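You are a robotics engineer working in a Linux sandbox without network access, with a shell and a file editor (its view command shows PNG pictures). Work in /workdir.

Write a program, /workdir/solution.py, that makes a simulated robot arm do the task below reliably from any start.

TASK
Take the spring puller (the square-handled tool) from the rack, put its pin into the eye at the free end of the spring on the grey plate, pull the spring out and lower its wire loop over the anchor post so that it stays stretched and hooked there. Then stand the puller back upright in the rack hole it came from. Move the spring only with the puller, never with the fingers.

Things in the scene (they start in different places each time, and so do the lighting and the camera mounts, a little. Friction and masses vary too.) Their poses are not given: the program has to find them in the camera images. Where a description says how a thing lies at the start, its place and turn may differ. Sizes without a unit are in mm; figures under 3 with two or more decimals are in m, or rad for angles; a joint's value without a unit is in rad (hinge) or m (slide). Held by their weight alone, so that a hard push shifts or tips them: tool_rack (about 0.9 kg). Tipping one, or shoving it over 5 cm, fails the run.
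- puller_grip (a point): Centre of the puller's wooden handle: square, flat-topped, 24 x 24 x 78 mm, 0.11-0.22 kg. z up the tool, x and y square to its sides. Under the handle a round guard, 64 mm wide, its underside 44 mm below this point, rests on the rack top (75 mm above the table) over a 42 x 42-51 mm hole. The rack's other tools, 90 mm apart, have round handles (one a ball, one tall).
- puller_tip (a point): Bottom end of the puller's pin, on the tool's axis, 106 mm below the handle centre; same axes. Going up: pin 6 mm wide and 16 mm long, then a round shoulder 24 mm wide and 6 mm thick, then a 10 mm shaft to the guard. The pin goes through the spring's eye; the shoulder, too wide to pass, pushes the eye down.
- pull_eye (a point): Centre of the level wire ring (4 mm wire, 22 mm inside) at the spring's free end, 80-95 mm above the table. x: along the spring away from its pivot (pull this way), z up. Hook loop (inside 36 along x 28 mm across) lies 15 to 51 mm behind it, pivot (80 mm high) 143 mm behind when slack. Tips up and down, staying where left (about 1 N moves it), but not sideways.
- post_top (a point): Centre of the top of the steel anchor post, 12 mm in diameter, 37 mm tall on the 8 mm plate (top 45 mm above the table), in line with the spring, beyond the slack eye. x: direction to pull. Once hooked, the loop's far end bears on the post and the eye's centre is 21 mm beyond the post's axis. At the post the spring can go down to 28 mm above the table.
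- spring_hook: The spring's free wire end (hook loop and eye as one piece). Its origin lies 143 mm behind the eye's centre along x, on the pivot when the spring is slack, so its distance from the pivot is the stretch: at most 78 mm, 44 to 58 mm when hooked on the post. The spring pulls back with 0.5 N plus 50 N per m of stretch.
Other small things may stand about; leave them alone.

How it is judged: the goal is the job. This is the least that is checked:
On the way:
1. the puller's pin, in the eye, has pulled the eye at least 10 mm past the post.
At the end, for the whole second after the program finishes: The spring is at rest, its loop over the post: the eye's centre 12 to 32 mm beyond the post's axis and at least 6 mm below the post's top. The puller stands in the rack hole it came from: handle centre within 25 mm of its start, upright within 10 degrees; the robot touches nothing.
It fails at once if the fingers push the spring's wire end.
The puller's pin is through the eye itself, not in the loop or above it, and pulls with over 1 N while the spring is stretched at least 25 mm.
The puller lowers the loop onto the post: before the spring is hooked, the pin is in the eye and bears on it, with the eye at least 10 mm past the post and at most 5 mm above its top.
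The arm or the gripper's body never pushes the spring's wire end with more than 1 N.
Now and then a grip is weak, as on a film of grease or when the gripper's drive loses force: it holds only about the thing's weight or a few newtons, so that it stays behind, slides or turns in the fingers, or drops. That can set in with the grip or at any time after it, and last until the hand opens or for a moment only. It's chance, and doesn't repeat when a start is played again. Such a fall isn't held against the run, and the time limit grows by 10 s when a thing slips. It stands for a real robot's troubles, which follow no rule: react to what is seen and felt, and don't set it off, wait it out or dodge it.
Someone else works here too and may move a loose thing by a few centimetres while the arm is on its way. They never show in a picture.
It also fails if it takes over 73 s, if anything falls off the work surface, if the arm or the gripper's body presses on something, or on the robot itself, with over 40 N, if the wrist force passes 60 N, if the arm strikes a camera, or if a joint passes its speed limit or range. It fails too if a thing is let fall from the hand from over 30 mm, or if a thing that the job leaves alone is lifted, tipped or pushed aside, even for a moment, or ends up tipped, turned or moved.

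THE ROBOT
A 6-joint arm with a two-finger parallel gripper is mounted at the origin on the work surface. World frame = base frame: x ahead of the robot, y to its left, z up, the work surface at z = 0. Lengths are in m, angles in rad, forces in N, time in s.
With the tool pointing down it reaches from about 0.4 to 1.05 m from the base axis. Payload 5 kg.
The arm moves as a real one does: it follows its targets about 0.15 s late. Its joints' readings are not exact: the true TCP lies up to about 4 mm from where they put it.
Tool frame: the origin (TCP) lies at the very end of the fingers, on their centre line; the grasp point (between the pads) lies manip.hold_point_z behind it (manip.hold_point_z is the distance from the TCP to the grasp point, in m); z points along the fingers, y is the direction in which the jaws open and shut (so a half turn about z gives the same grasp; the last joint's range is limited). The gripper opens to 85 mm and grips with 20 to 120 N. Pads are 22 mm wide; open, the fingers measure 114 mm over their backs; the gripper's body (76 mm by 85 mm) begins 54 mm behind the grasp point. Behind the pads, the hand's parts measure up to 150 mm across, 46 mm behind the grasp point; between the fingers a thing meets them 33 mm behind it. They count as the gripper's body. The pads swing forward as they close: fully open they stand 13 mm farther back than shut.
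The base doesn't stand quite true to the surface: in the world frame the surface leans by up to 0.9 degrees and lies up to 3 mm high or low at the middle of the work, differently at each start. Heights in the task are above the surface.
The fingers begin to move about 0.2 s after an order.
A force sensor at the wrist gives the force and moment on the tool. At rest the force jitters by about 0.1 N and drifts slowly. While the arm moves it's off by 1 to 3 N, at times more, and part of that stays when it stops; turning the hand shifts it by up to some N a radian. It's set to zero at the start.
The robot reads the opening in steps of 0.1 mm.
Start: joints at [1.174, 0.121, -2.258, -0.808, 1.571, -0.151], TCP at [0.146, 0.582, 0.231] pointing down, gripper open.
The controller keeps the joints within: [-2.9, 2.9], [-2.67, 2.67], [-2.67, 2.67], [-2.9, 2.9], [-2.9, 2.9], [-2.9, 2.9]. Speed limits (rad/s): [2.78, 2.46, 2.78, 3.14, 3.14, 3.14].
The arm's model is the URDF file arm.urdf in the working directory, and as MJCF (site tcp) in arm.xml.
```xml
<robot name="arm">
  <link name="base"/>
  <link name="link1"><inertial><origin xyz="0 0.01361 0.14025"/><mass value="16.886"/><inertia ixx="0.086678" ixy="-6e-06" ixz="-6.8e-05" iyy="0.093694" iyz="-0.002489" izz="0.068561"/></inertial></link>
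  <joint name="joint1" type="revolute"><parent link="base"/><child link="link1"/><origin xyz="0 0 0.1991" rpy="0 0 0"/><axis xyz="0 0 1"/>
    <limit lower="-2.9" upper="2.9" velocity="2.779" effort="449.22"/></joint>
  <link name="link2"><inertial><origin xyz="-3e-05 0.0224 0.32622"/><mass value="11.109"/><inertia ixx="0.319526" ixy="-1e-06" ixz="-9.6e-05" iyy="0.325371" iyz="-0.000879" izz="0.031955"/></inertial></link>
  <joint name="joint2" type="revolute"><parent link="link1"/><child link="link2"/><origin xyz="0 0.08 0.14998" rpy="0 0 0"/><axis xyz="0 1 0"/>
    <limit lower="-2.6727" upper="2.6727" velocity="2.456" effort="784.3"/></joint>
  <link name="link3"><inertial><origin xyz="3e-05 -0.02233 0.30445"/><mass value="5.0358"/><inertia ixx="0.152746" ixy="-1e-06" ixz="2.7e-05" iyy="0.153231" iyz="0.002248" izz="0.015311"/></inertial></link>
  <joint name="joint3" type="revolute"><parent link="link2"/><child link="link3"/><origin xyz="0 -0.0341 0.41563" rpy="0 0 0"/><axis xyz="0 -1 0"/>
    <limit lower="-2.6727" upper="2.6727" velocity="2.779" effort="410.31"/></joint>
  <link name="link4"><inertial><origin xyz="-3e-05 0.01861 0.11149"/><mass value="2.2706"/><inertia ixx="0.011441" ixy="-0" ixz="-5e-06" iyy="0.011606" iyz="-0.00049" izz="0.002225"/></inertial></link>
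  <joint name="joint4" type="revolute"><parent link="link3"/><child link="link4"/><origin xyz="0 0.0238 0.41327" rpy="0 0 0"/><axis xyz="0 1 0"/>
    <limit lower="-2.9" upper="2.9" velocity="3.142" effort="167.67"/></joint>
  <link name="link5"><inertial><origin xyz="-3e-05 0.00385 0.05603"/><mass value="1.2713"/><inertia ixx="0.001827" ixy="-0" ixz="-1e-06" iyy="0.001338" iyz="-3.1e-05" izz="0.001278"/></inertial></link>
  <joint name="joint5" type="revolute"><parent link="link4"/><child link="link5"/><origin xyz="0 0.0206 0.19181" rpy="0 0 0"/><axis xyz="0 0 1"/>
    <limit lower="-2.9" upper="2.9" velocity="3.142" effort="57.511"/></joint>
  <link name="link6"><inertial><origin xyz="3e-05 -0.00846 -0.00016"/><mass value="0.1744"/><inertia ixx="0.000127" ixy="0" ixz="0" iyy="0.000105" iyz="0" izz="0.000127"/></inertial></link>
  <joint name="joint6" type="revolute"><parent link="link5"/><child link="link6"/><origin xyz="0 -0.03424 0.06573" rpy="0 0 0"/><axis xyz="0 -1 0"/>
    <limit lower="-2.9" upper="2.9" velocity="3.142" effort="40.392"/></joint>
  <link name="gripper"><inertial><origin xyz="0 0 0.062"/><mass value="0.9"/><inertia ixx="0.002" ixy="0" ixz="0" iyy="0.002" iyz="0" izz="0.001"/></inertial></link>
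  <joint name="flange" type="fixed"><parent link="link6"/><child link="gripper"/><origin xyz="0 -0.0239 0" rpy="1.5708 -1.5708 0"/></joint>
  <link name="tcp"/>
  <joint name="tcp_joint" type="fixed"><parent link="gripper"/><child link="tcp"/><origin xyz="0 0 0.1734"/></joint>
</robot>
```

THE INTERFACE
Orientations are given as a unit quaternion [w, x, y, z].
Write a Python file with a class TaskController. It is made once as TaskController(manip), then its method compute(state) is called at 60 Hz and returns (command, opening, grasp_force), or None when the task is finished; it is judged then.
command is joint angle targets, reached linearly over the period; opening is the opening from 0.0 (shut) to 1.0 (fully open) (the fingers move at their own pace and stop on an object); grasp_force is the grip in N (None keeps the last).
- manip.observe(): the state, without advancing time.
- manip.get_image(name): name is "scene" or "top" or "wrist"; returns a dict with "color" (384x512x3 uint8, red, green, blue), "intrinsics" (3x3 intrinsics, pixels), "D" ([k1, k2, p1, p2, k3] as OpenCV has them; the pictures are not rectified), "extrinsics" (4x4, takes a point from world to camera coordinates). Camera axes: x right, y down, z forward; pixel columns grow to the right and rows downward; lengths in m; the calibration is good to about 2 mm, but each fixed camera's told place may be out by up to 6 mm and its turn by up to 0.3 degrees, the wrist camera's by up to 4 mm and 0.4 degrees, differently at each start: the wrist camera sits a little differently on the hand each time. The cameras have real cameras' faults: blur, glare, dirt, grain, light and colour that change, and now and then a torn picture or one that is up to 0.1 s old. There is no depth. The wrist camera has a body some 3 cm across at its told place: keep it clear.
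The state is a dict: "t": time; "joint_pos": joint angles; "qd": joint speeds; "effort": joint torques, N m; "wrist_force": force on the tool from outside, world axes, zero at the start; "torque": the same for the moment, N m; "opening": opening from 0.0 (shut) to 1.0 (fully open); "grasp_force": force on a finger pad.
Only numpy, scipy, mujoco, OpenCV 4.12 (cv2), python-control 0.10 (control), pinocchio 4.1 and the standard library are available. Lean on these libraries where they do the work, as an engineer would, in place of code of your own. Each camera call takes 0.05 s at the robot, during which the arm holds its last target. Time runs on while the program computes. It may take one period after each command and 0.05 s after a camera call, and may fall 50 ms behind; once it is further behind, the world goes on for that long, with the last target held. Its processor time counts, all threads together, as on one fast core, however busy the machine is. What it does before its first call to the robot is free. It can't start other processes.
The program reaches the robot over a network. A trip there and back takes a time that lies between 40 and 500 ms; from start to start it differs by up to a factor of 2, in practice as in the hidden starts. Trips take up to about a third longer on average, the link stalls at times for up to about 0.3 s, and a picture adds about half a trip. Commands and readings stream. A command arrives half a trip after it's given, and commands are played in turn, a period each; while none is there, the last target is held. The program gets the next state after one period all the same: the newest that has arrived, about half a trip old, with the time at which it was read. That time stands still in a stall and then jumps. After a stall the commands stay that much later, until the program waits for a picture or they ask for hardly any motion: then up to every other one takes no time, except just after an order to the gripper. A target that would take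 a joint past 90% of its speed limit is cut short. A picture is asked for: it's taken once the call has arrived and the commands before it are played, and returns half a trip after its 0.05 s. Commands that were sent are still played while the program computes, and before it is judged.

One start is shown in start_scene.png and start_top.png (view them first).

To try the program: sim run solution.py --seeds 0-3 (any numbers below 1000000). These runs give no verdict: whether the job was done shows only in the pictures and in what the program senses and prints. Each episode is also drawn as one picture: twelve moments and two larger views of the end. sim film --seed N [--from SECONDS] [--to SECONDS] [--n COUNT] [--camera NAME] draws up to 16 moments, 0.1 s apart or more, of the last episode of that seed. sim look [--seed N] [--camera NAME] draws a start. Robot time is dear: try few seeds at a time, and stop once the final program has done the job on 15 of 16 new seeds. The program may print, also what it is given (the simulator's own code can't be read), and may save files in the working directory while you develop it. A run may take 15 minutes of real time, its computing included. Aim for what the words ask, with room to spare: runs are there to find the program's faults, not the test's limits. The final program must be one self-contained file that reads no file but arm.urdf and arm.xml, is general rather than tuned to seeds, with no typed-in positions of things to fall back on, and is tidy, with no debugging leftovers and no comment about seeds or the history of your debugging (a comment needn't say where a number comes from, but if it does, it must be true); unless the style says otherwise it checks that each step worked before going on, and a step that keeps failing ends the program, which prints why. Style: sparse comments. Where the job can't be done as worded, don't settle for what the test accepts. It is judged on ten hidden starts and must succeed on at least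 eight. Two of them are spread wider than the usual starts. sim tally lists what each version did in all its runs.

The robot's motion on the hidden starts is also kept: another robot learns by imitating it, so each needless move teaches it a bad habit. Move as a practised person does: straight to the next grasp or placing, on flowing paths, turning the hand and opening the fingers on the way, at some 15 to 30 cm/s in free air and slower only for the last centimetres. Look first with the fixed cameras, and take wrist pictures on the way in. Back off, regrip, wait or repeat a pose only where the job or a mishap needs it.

View /workdir/start_scene.png

View /workdir/start_top.png

```bash
cd /workdir; ls -la; cat arm.xml; sim --help; sim run --help; sim look --help; sim film --help; nproc
```

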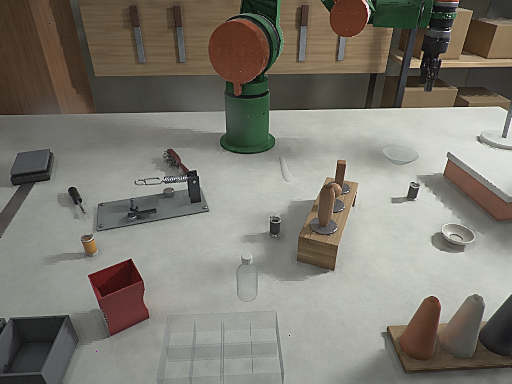

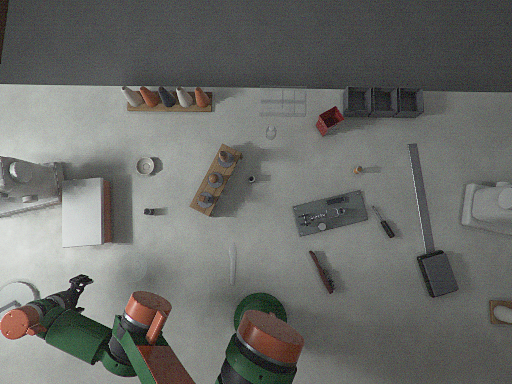

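```text
total 688
drwxr-xr-x  3 agent agent   4096 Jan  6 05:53 .
drwxr-xr-x 23 root  root    4096 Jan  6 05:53 ..
-rw-r--r--  1 agent agent   3063 Jan  1  1970 arm.urdf
-rw-r--r--  1 agent agent   2095 Jan  1  1970 arm.xml
drwxr-xr-x  2 agent agent   4096 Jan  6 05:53 pics
-rw-r--r--  1 agent agent 279689 Jan  1  1970 start_scene.png
-rw-r--r--  1 agent agent 397433 Jan  1  1970 start_top.png
<mujoco model="arm">
  <compiler angle="radian" eulerseq="XYZ"/>
  <worldbody>
    <body name="link1" pos="0 0 0.1991" euler="0 0 0">
      <joint name="joint1" axis="0 0 1" range="-2.9 2.9" armature="20.9"/>
      <inertial pos="0 0.01361 0.14025" mass="16.886" fullinertia="0.086678 0.093694 0.068561 -6e-06 -6.8e-05 -0.002489"/>
      <body name="link2" pos="0 0.08 0.14998" euler="0 0 0">
        <joint name="joint2" axis="0 1 0" range="-2.6727 2.6727" armature="64"/>
        <inertial pos="-3e-05 0.0224 0.32622" mass="11.109" fullinertia="0.319526 0.325371 0.031955 -1e-06 -9.6e-05 -0.000879"/>
        <body name="link3" pos="0 -0.0341 0.41563" euler="0 0 0">
          <joint name="joint3" axis="0 -1 0" range="-2.6727 2.6727" armature="19.4"/>
          <inertial pos="3e-05 -0.02233 0.30445" mass="5.0358" fullinertia="0.152746 0.153231 0.015311 -1e-06 2.7e-05 0.002248"/>
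          <body name="link4" pos="0 0.0238 0.41327" euler="0 0 0">
            <joint name="joint4" axis="0 1 0" range="-2.9 2.9" armature="2.44"/>
            <inertial pos="-3e-05 0.01861 0.11149" mass="2.2706" fullinertia="0.011441 0.011606 0.002225 -0 -5e-06 -0.00049"/>
            <body name="link5" pos="0 0.0206 0.19181" euler="0 0 0">
              <joint name="joint5" axis="0 0 1" range="-2.9 2.9" armature="0.493"/>
              <inertial pos="-3e-05 0.00385 0.05603" mass="1.2713" fullinertia="0.001827 0.001338 0.001278 -0 -1e-06 -3.1e-05"/>
              <body name="link6" pos="0 -0.03424 0.06573" euler="0 0 0">
                <joint name="joint6" axis="0 -1 0" range="-2.9 2.9" armature="0.334"/>
                <inertial pos="3e-05 -0.00846 -0.00016" mass="0.1744" fullinertia="0.000127 0.000105 0.000127 0 0 0"/>
                <body name="gripper" pos="0 -0.0239 0" euler="1.5708 -1.5708 0">
                  <inertial pos="0 0 0.062" mass="0.9" diaginertia="0.002 0.002 0.001"/>
                  <site name="tcp" pos="0 0 0.1734"/>
                </body>
              </body>
            </body>
          </body>
        </body>
      </body>
    </body>
  </worldbody>
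</mujoco>usage: sim [-h] {run,look,film,tally} ...

positional arguments:
  {run,look,film,tally}

options:
  -h, --help            show this help message and exit
usage: sim run [-h] [--seeds SEEDS] [--film] program

positional arguments:
  program

options:
  -h, --help     show this help message and exit
  --seeds SEEDS
  --film
usage: sim look [-h] [--seed SEED] [--camera CAMERA]

options:
  -h, --help       show this help message and exit
  --seed SEED
  --camera CAMERA
usage: sim film [-h] [--seed SEED] [--from START] [--to STOP] [--n N]
                [--camera CAMERA]

options:
  -h, --help       show this help message and exit
  --seed SEED
  --from START
  --to STOP
  --n N
  --camera CAMERA
4
```

```bash
cd /workdir; for s in 1 2 3; do sim look --seed $s; done; sim look --seed 1 --camera wrist; ls pics; sim tally; python -c "import cv2,matplotlib; print('ok')"; which python python3
```

```text
picture: /workdir/pics/look_1.png
picture: /workdir/pics/look_2.png
picture: /workdir/pics/look_3.png
picture: /workdir/pics/look_4.png
look_1.png
look_2.png
look_3.png
look_4.png
no runs yet
ok
/bin/python
/bin/python3
```

View /workdir/pics/look_1.png

View /workdir/pics/look_2.png

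View /workdir/pics/look_3.png

View /workdir/pics/look_4.png

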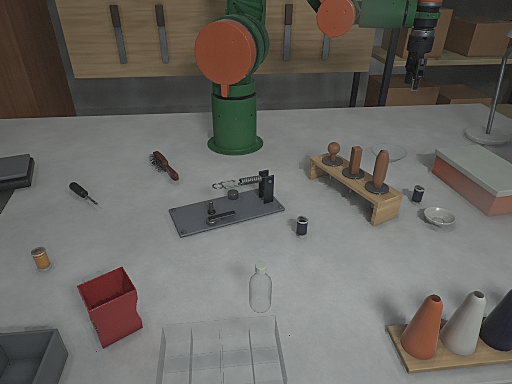

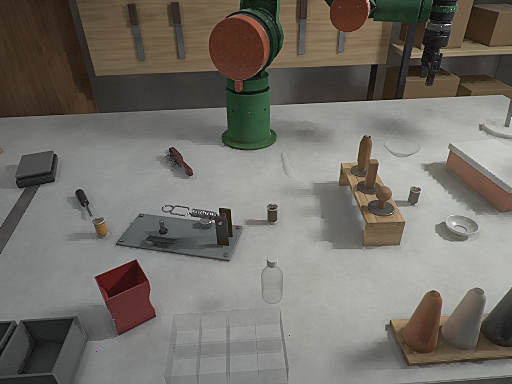

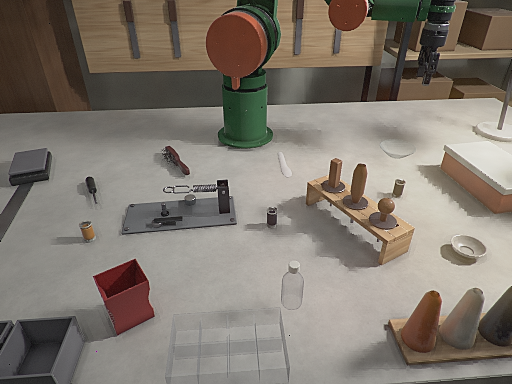

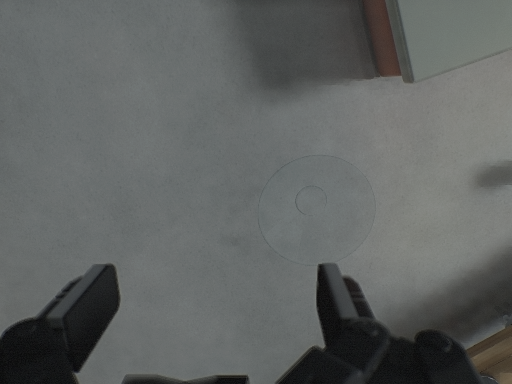

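```bash
cd /workdir; mkdir -p dev data; cat > dev/probe0.py <<'E'
import numpy as np, pickle, time, os
class TaskController:
    def __init__(s, m):
        s.m=m
        print([a for a in dir(m) if not a.startswith('_')], m.hold_point_z)
        st=m.observe(); print(st)
        d={'state':st}
        for n in ['scene','top','wrist','scene','top']:
            im=m.get_image(n); d.setdefault(n,[]).append(im)
            print(n, m.observe()['t'], list(im.keys()))
        np.set_printoptions(precision=4,suppress=True)
        for n in ['scene','top','wrist']:
            im=d[n][0]; print(n, im['intrinsics'], im['D'], np.linalg.inv(im['extrinsics']),sep='\n')
        k=len(os.listdir('/workdir/data'))
        pickle.dump(d,open(f'/workdir/data/p0_{time.time():.2f}.pkl','wb'))
    def compute(s, st):
        return None
E
sim run dev/probe0.py --seeds 0-1; ls data pics
```

```text
seed 0: ran (2.91 s)
  peaks (forces smoothed over 0.04 s; joint_speed as a share of its limit): {'wrist_N': 0.03, 'joint_speed': 0.0}
  printed:
    ['PlanningError', 'get_image', 'hold_point_z', 'observe'] 0.0187
    {'t': 0.0, 'joint_pos': array([ 1.17389442,  0.12127287, -2.25807536, -0.80800292,  1.57080033,
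           -0.15111554]), 'qd': array([ 7.60231784e-04, -4.27356358e-04, -1.22195868e-03, -8.11959792e-04,
           -1.04674005e-03, -8.15588696e-05]), 'effort': array([ 3.71012514e-02, -4.06891676e+01,  3.92901681e+01, -8.40259065e+00,
           -1.64524452e-02,  2.48525965e-02]), 'wrist_force': array([0., 0., 0.]), 'torque': array([-9.01470852e-05, -1.26839829e-03,  7.67267315e-04]), 'grasp_force': 0.0, 'opening': 0.9993208430913348}
    scene 0.225 ['color', 'intrinsics', 'D', 'extrinsics']
    top 0.575 ['color', 'intrinsics', 'D', 'extrinsics']
    wrist 0.8667 ['color', 'intrinsics', 'D', 'extrinsics']
    scene 1.1833 ['color', 'intrinsics', 'D', 'extrinsics']
    top 1.525 ['color', 'intrinsics', 'D', 'extrinsics']
    scene
    [[366.3733   0.     255.5   ]
     [  0.     366.3733 191.5   ]
     [  0.       0.       1.    ]]
    [0. 0. 0. 0. 0.]
    [[ 0.0727  0.5567 -0.8275  1.2939]
     [ 0.9972 -0.0286  0.0684 -0.0515]
     [ 0.0145 -0.8302 -0.5573  0.6277]
     [ 0.      0.      0.      1.    ]]
    top
    [[293.08    0.    257.484]
     [  0.    293.168 186.324]
     [  0.      0.      1.   ]]
    [-0.0326  0.0369 -0.0002 -0.0002 -0.0128]
    [[-0.0073 -0.9933  0.115   0.3899]
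     [-1.      0.008   0.0055 -0.0078]
     [-0.0063 -0.115  -0.9933  1.2379]
     [ 0.      0.      0.      1.    ]]
    wrist
    [[348.144   0.    262.476]
     [  0.    347.704 194.988]
     [  0.      0.      1.   ]]
    [-0.0549  0.0611 -0.      0.001  -0.0206]
    [[ 0.97   -0.2309 -0.0759  0.1825]
     [-0.243  -0.922  -0.3013  0.6554]
     [-0.0004  0.3107 -0.9505  0.3741]
     [ 0.      0.      0.      1.    ]]
seed 1: ran (2.99 s)
  peaks (forces smoothed over 0.04 s; joint_speed as a share of its limit): {'wrist_N': 0.03, 'joint_speed': 0.0}
  printed:
    ['PlanningError', 'get_image', 'hold_point_z', 'observe'] 0.0187
    {'t': 0.0, 'joint_pos': array([ 1.17390738,  0.12127365, -2.25809733, -0.8082628 ,  1.570803  ,
           -0.15109625]), 'qd': array([-0.0003416 ,  0.00017333, -0.00100263, -0.0008684 ,  0.00156613,
            0.00138216]), 'effort': array([-5.08379152e-01, -5.21584535e+01,  3.97293369e+01, -1.00020975e+01,
            4.46047061e-02,  5.79955682e-02]), 'wrist_force': array([0., 0., 0.]), 'torque': array([0.01470146, 0.00980041, 0.00553967]), 'grasp_force': 0.0, 'opening': 0.9993208430913348}
    scene 0.25 ['color', 'intrinsics', 'D', 'extrinsics']
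    top 0.5583 ['color', 'intrinsics', 'D', 'extrinsics']
    wrist 0.8833 ['color', 'intrinsics', 'D', 'extrinsics']
    scene 1.2083 ['color', 'intrinsics', 'D', 'extrinsics']
    top 1.6 ['color', 'intrinsics', 'D', 'extrinsics']
    scene
    [[366.3733   0.     255.5   ]
     [  0.     366.3733 191.5   ]
     [  0.       0.       1.    ]]
    [0. 0. 0. 0. 0.]
    [[ 0.1093  0.5193 -0.8476  1.3038]
     [ 0.994  -0.0517  0.0965 -0.0672]
     [ 0.0063 -0.853  -0.5219  0.5775]
     [ 0.      0.      0.      1.    ]]
    top
    [[293.08    0.    257.484]
     [  0.    293.168 186.324]
     [  0.      0.      1.   ]]
    [-0.0326  0.0369 -0.0002 -0.0002 -0.0128]
    [[-0.0201 -0.9935  0.1122  0.3877]
     [-0.9998  0.0202 -0.0001  0.0142]
     [-0.0021 -0.1121 -0.9937  1.2579]
     [ 0.      0.      0.      1.    ]]
    wrist
    [[348.144   0.    262.476]
     [  0.    347.704 194.988]
     [  0.      0.      1.   ]]
    [-0.0549  0.0611 -0.      0.001  -0.0206]
    [[ 0.97   -0.2309 -0.0757  0.1825]
     [-0.243  -0.9222 -0.3008  0.6554]
     [-0.0004  0.3102 -0.9507  0.3744]
     [ 0.      0.      0.      1.    ]]
2 run
data:
p0_1799214844.65.pkl
p0_1799214845.16.pkl

pics:
look_1.png
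look_2.png
look_3.png
look_4.png
```

```bash
cd /workdir; cat > dev/kin.py <<'E'
import numpy as np, mujoco
M=mujoco.MjModel.from_xml_path('/workdir/arm.xml'); Dt=mujoco.MjData(M)
def fk(q):
    Dt.qpos[:]=q; mujoco.mj_kinematics(M,Dt)
    T=np.eye(4); T[:3,:3]=Dt.site_xmat[0].reshape(3,3); T[:3,3]=Dt.site_xpos[0]; return T
E
cat > dev/a.py <<'E'
import pickle,glob,numpy as np,cv2,sys
sys.path.insert(0,'dev'); from kin import *
np.set_printoptions(precision=4,suppress=True)
for i,f in enumerate(sorted(glob.glob('data/p0*'))):
    d=pickle.load(open(f,'rb'))
    T=fk(d['state']['joint_pos']); print(T); print(np.linalg.inv(T)@np.linalg.inv(d['wrist'][0]['extrinsics']))
    a=cv2.resize(d['scene'][0]['color'][120:280,90:430],None,fx=4,fy=4,interpolation=cv2.INTER_CUBIC)
    b=cv2.resize(d['top'][0]['color'][130:270,120:392],None,fx=5,fy=5,interpolation=cv2.INTER_CUBIC)
    cv2.imwrite(f'pics/z{i}.png',np.vstack([a,b])[...,::-1])
E
python dev/a.py
```

View /workdir/pics/z0.png

View /workdir/pics/z1.png

```text
[[ 0.2433  0.9699 -0.0001  0.146 ]
 [ 0.9699 -0.2433 -0.0003  0.5819]
 [-0.0003 -0.0001 -1.      0.2311]
 [ 0.      0.      0.      1.    ]]
[[ 0.0003 -0.9508 -0.3099  0.0801]
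 [ 1.      0.0004 -0.0002  0.0175]
 [ 0.0003 -0.3099  0.9508 -0.1433]
 [ 0.      0.      0.      1.    ]]
[[ 0.2433  0.9699 -0.0002  0.146 ]
 [ 0.9699 -0.2433 -0.0005  0.5819]
 [-0.0005 -0.0001 -1.      0.2311]
 [ 0.      0.      0.      1.    ]]
[[ 0.0003 -0.9507 -0.3102  0.0801]
 [ 1.      0.0004 -0.0002  0.0175]
 [ 0.0004 -0.3102  0.9507 -0.1431]
 [ 0.      0.      0.      1.    ]]
```

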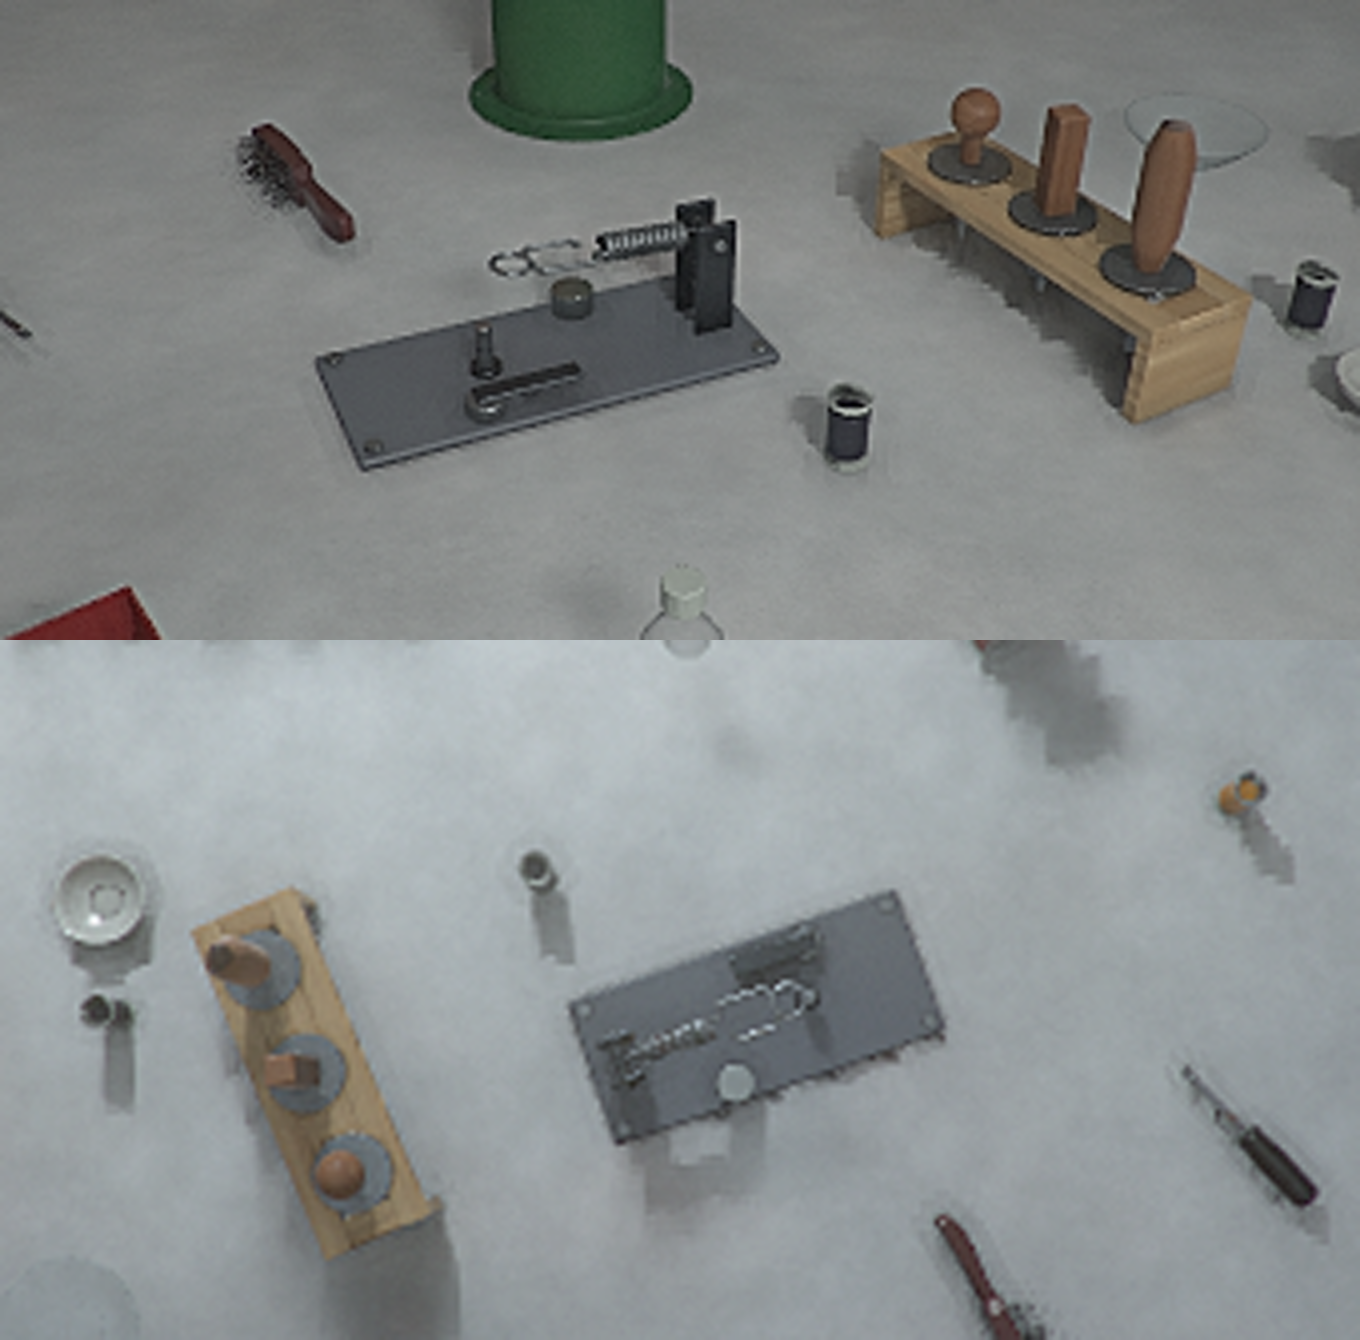

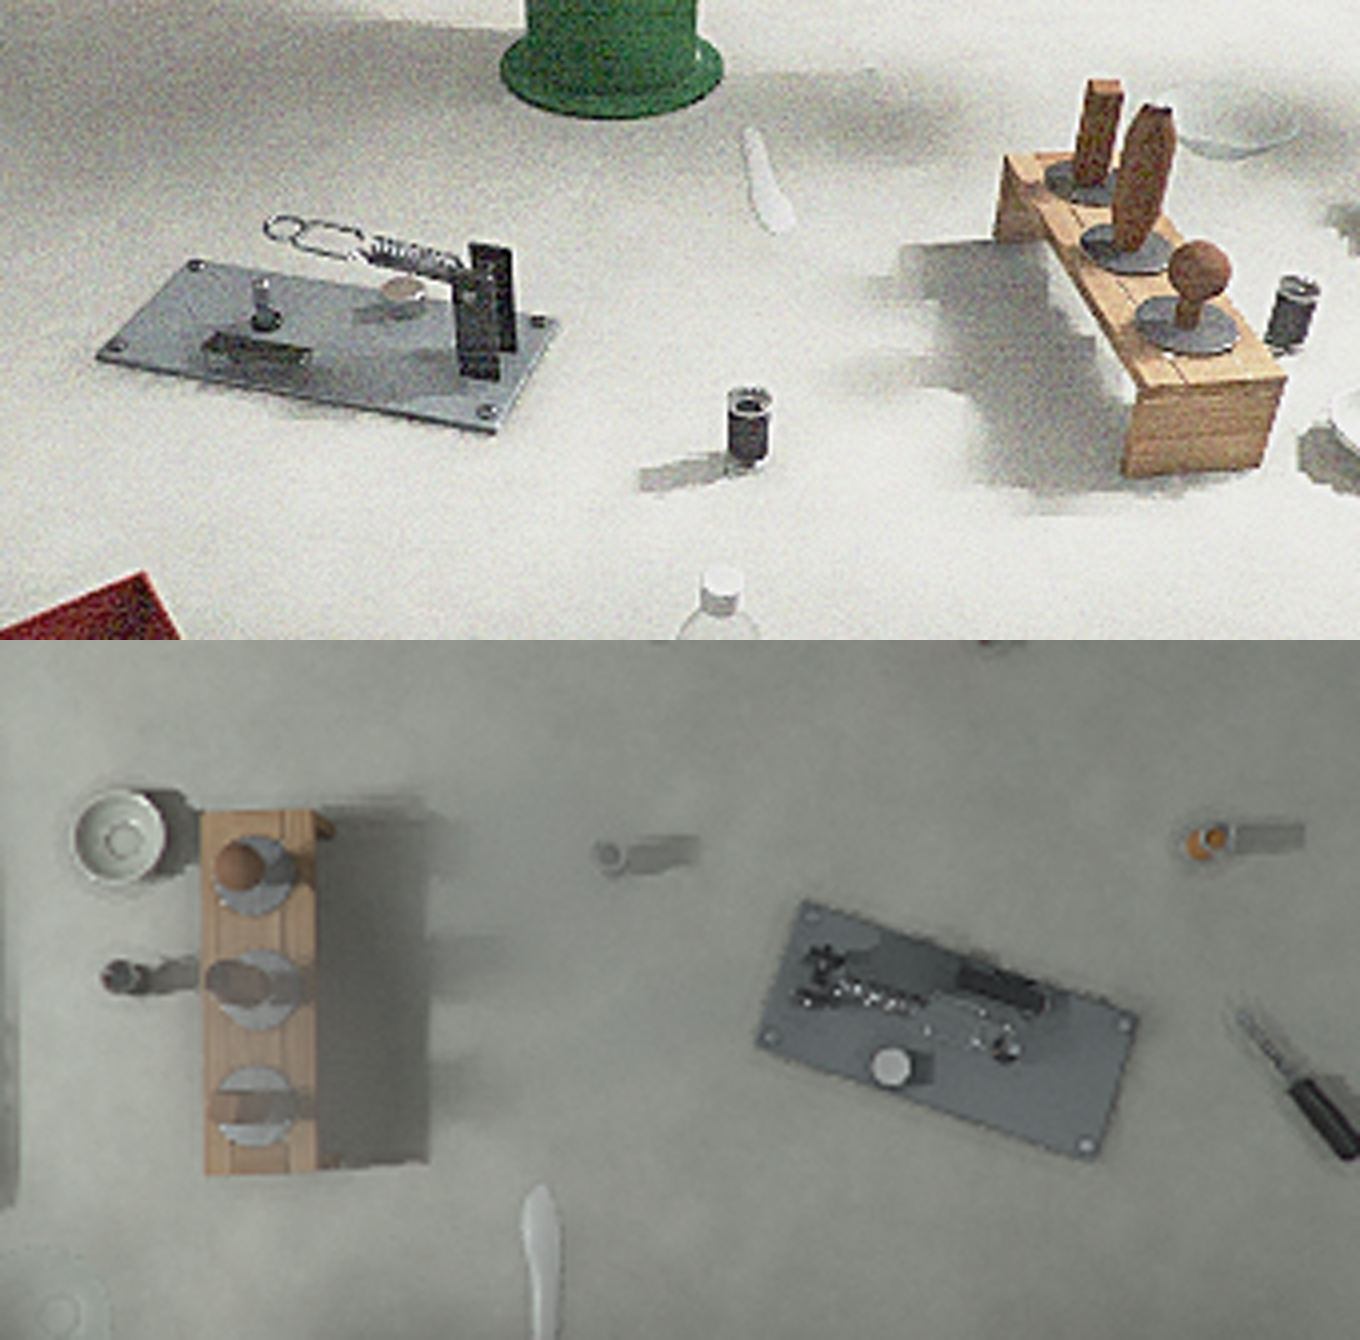

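```bash
cd /workdir; mkdir -p looks; time (for s in $(seq 2 25); do for c in top scene; do p=$(sim look --seed $s --camera $c | awk '{print $2}'); mv $p looks/${c}_$s.png; done; done); python - <<'E'
import cv2,numpy as np
for c,(y0,y1,x0,x1) in dict(top=(110,290,110,410),scene=(110,290,90,450)).items():
    ims=[cv2.imread(f'looks/{c}_{s}.png')[y0:y1,x0:x1] for s in range(2,26)]
    cv2.imwrite(f'pics/m_{c}.png',np.vstack([np.hstack(ims[i:i+4]) for i in range(0,24,4)]))
E
```

View /workdir/pics/m_top.png

View /workdir/pics/m_scene.png

```text

real	1m37.558s
user	0m1.680s
sys	0m0.368s
```

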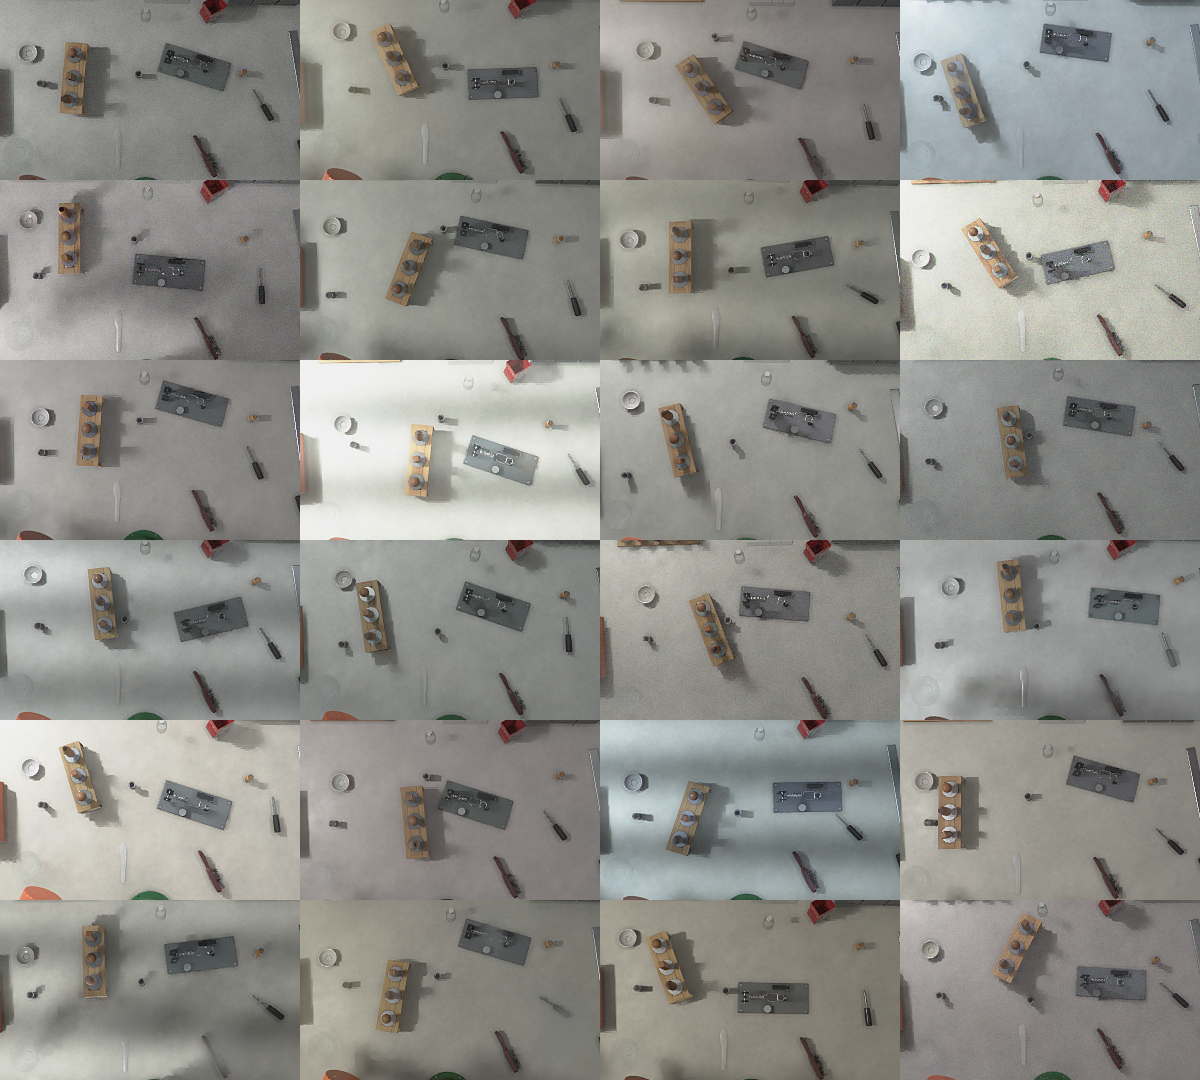

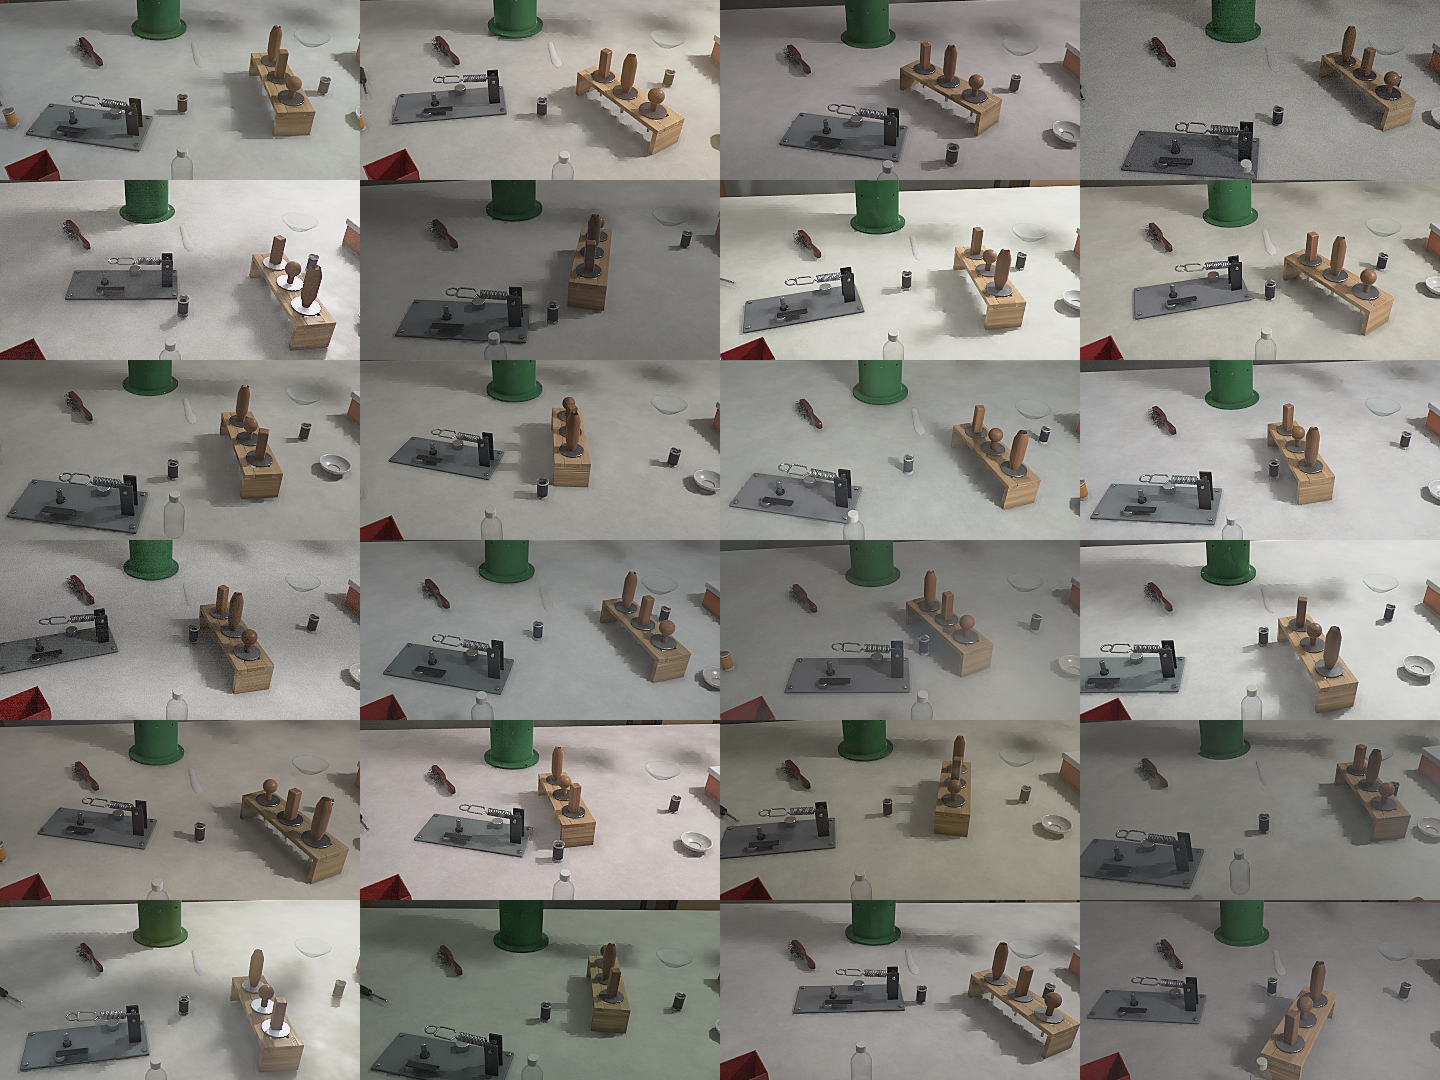

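```bash
cd /workdir; cat > dev/vis0.py <<'E'
import numpy as np, cv2
class View:
    def __init__(s, im):
        s.rgb=im['color']; s.K=np.array(im['intrinsics'],float); s.D=np.array(im['D'],float); s.E=np.array(im['extrinsics'],float)
        s.eye=np.linalg.inv(s.E)[:3,3]
    def project(s,P):
        c=np.asarray(P)@s.E[:3,:3].T+s.E[:3,3]
        z=np.maximum(c[...,2],1e-3); x=c[...,0]/z; y=c[...,1]/z
        r=np.minimum(x*x+y*y,1.6); k1,k2,p1,p2,k3=s.D
        f=1+r*(k1+r*(k2+r*k3))
        u=x*f+2*p1*x*y+p2*(r+2*x*x); v=y*f+p1*(r+2*y*y)+2*p2*x*y
        return np.stack([s.K[0,0]*u+s.K[0,2],s.K[1,1]*v+s.K[1,2]],-1)
    def plan(s,img,xs,ys,z):
        X,Y=np.meshgrid(xs,ys)
        uv=s.project(np.stack([X,Y,np.full_like(X,z)],-1)).astype(np.float32)
        return cv2.remap(img,uv[...,0],uv[...,1],cv2.INTER_LINEAR,borderMode=cv2.BORDER_REPLICATE)
def search(img,xs,ys,tpl,half,angles):
    step=xs[1]-xs[0]; n=int(half/step); g=np.arange(-n,n+1)*step; X,Y=np.meshgrid(g,g)
    pad=cv2.copyMakeBorder(img,n,n,n,n,cv2.BORDER_REPLICATE); best=(-9,)
    for a in angles:
        T=tpl(np.cos(a)*X+np.sin(a)*Y,-np.sin(a)*X+np.cos(a)*Y).astype(np.float32)
        r=cv2.matchTemplate(pad,T,cv2.TM_CCORR); _,m,_,(i,j)=cv2.minMaxLoc(r)
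        if m>best[0]: best=(m,xs[i],ys[j],a)
    return best
def box(L,W,b):
    def f(x,y):
        d=np.maximum(abs(x)-L/2,abs(y)-W/2); i=d<0; o=(d>0)&(d<b)
        return i/i.sum()-o/o.sum()
    return f
def coarse(top):
    v=View(top); xs=np.arange(.35,.95,.005); ys=np.arange(-.45,.45,.005)
    L=np.log(cv2.GaussianBlur(v.rgb,(0,0),.7).astype(np.float32)+8)
    w=v.plan(L[...,0]-L[...,2],xs,ys,.075); w=np.clip(w-np.median(w),0,.4)
    r=search(w,xs,ys,box(.28,.09,.02),.17,np.radians(np.arange(-90,90,5)))
    g=v.plan(-L.mean(-1),xs,ys,.008)
    p=search(g-np.median(g),xs,ys,box(.29,.13,.012),.18,np.radians(np.arange(-180,0,4)))
    return r,p
if __name__=='__main__':
    import pickle,glob
    out=[]
    for f in sorted(glob.glob('data/p0*')):
        d=pickle.load(open(f,'rb')); print(coarse(d['top'][0])); v=View(d['top'][0])
        out.append(v.plan(v.rgb,np.arange(.4,.9,.001),np.arange(-.4,.4,.001),.008))
    cv2.imwrite('pics/a.png',np.hstack(out)[...,::-1])
E
python dev/vis0.py
```

View /workdir/pics/a.png

```text
((0.16943524777889252, np.float64(0.42000000000000004), np.float64(0.3300000000000007), np.float64(0.3490658503988659)), (0.2915840148925781, np.float64(0.9400000000000005), np.float64(-0.39999999999999997), np.float64(-3.001966313430247)))
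((0.17241033911705017, np.float64(0.8950000000000005), np.float64(0.3550000000000007), np.float64(-1.5707963267948966)), (0.30976903438568115, np.float64(0.8650000000000004), np.float64(-0.35999999999999993), np.float64(-1.1868238913561442)))
```

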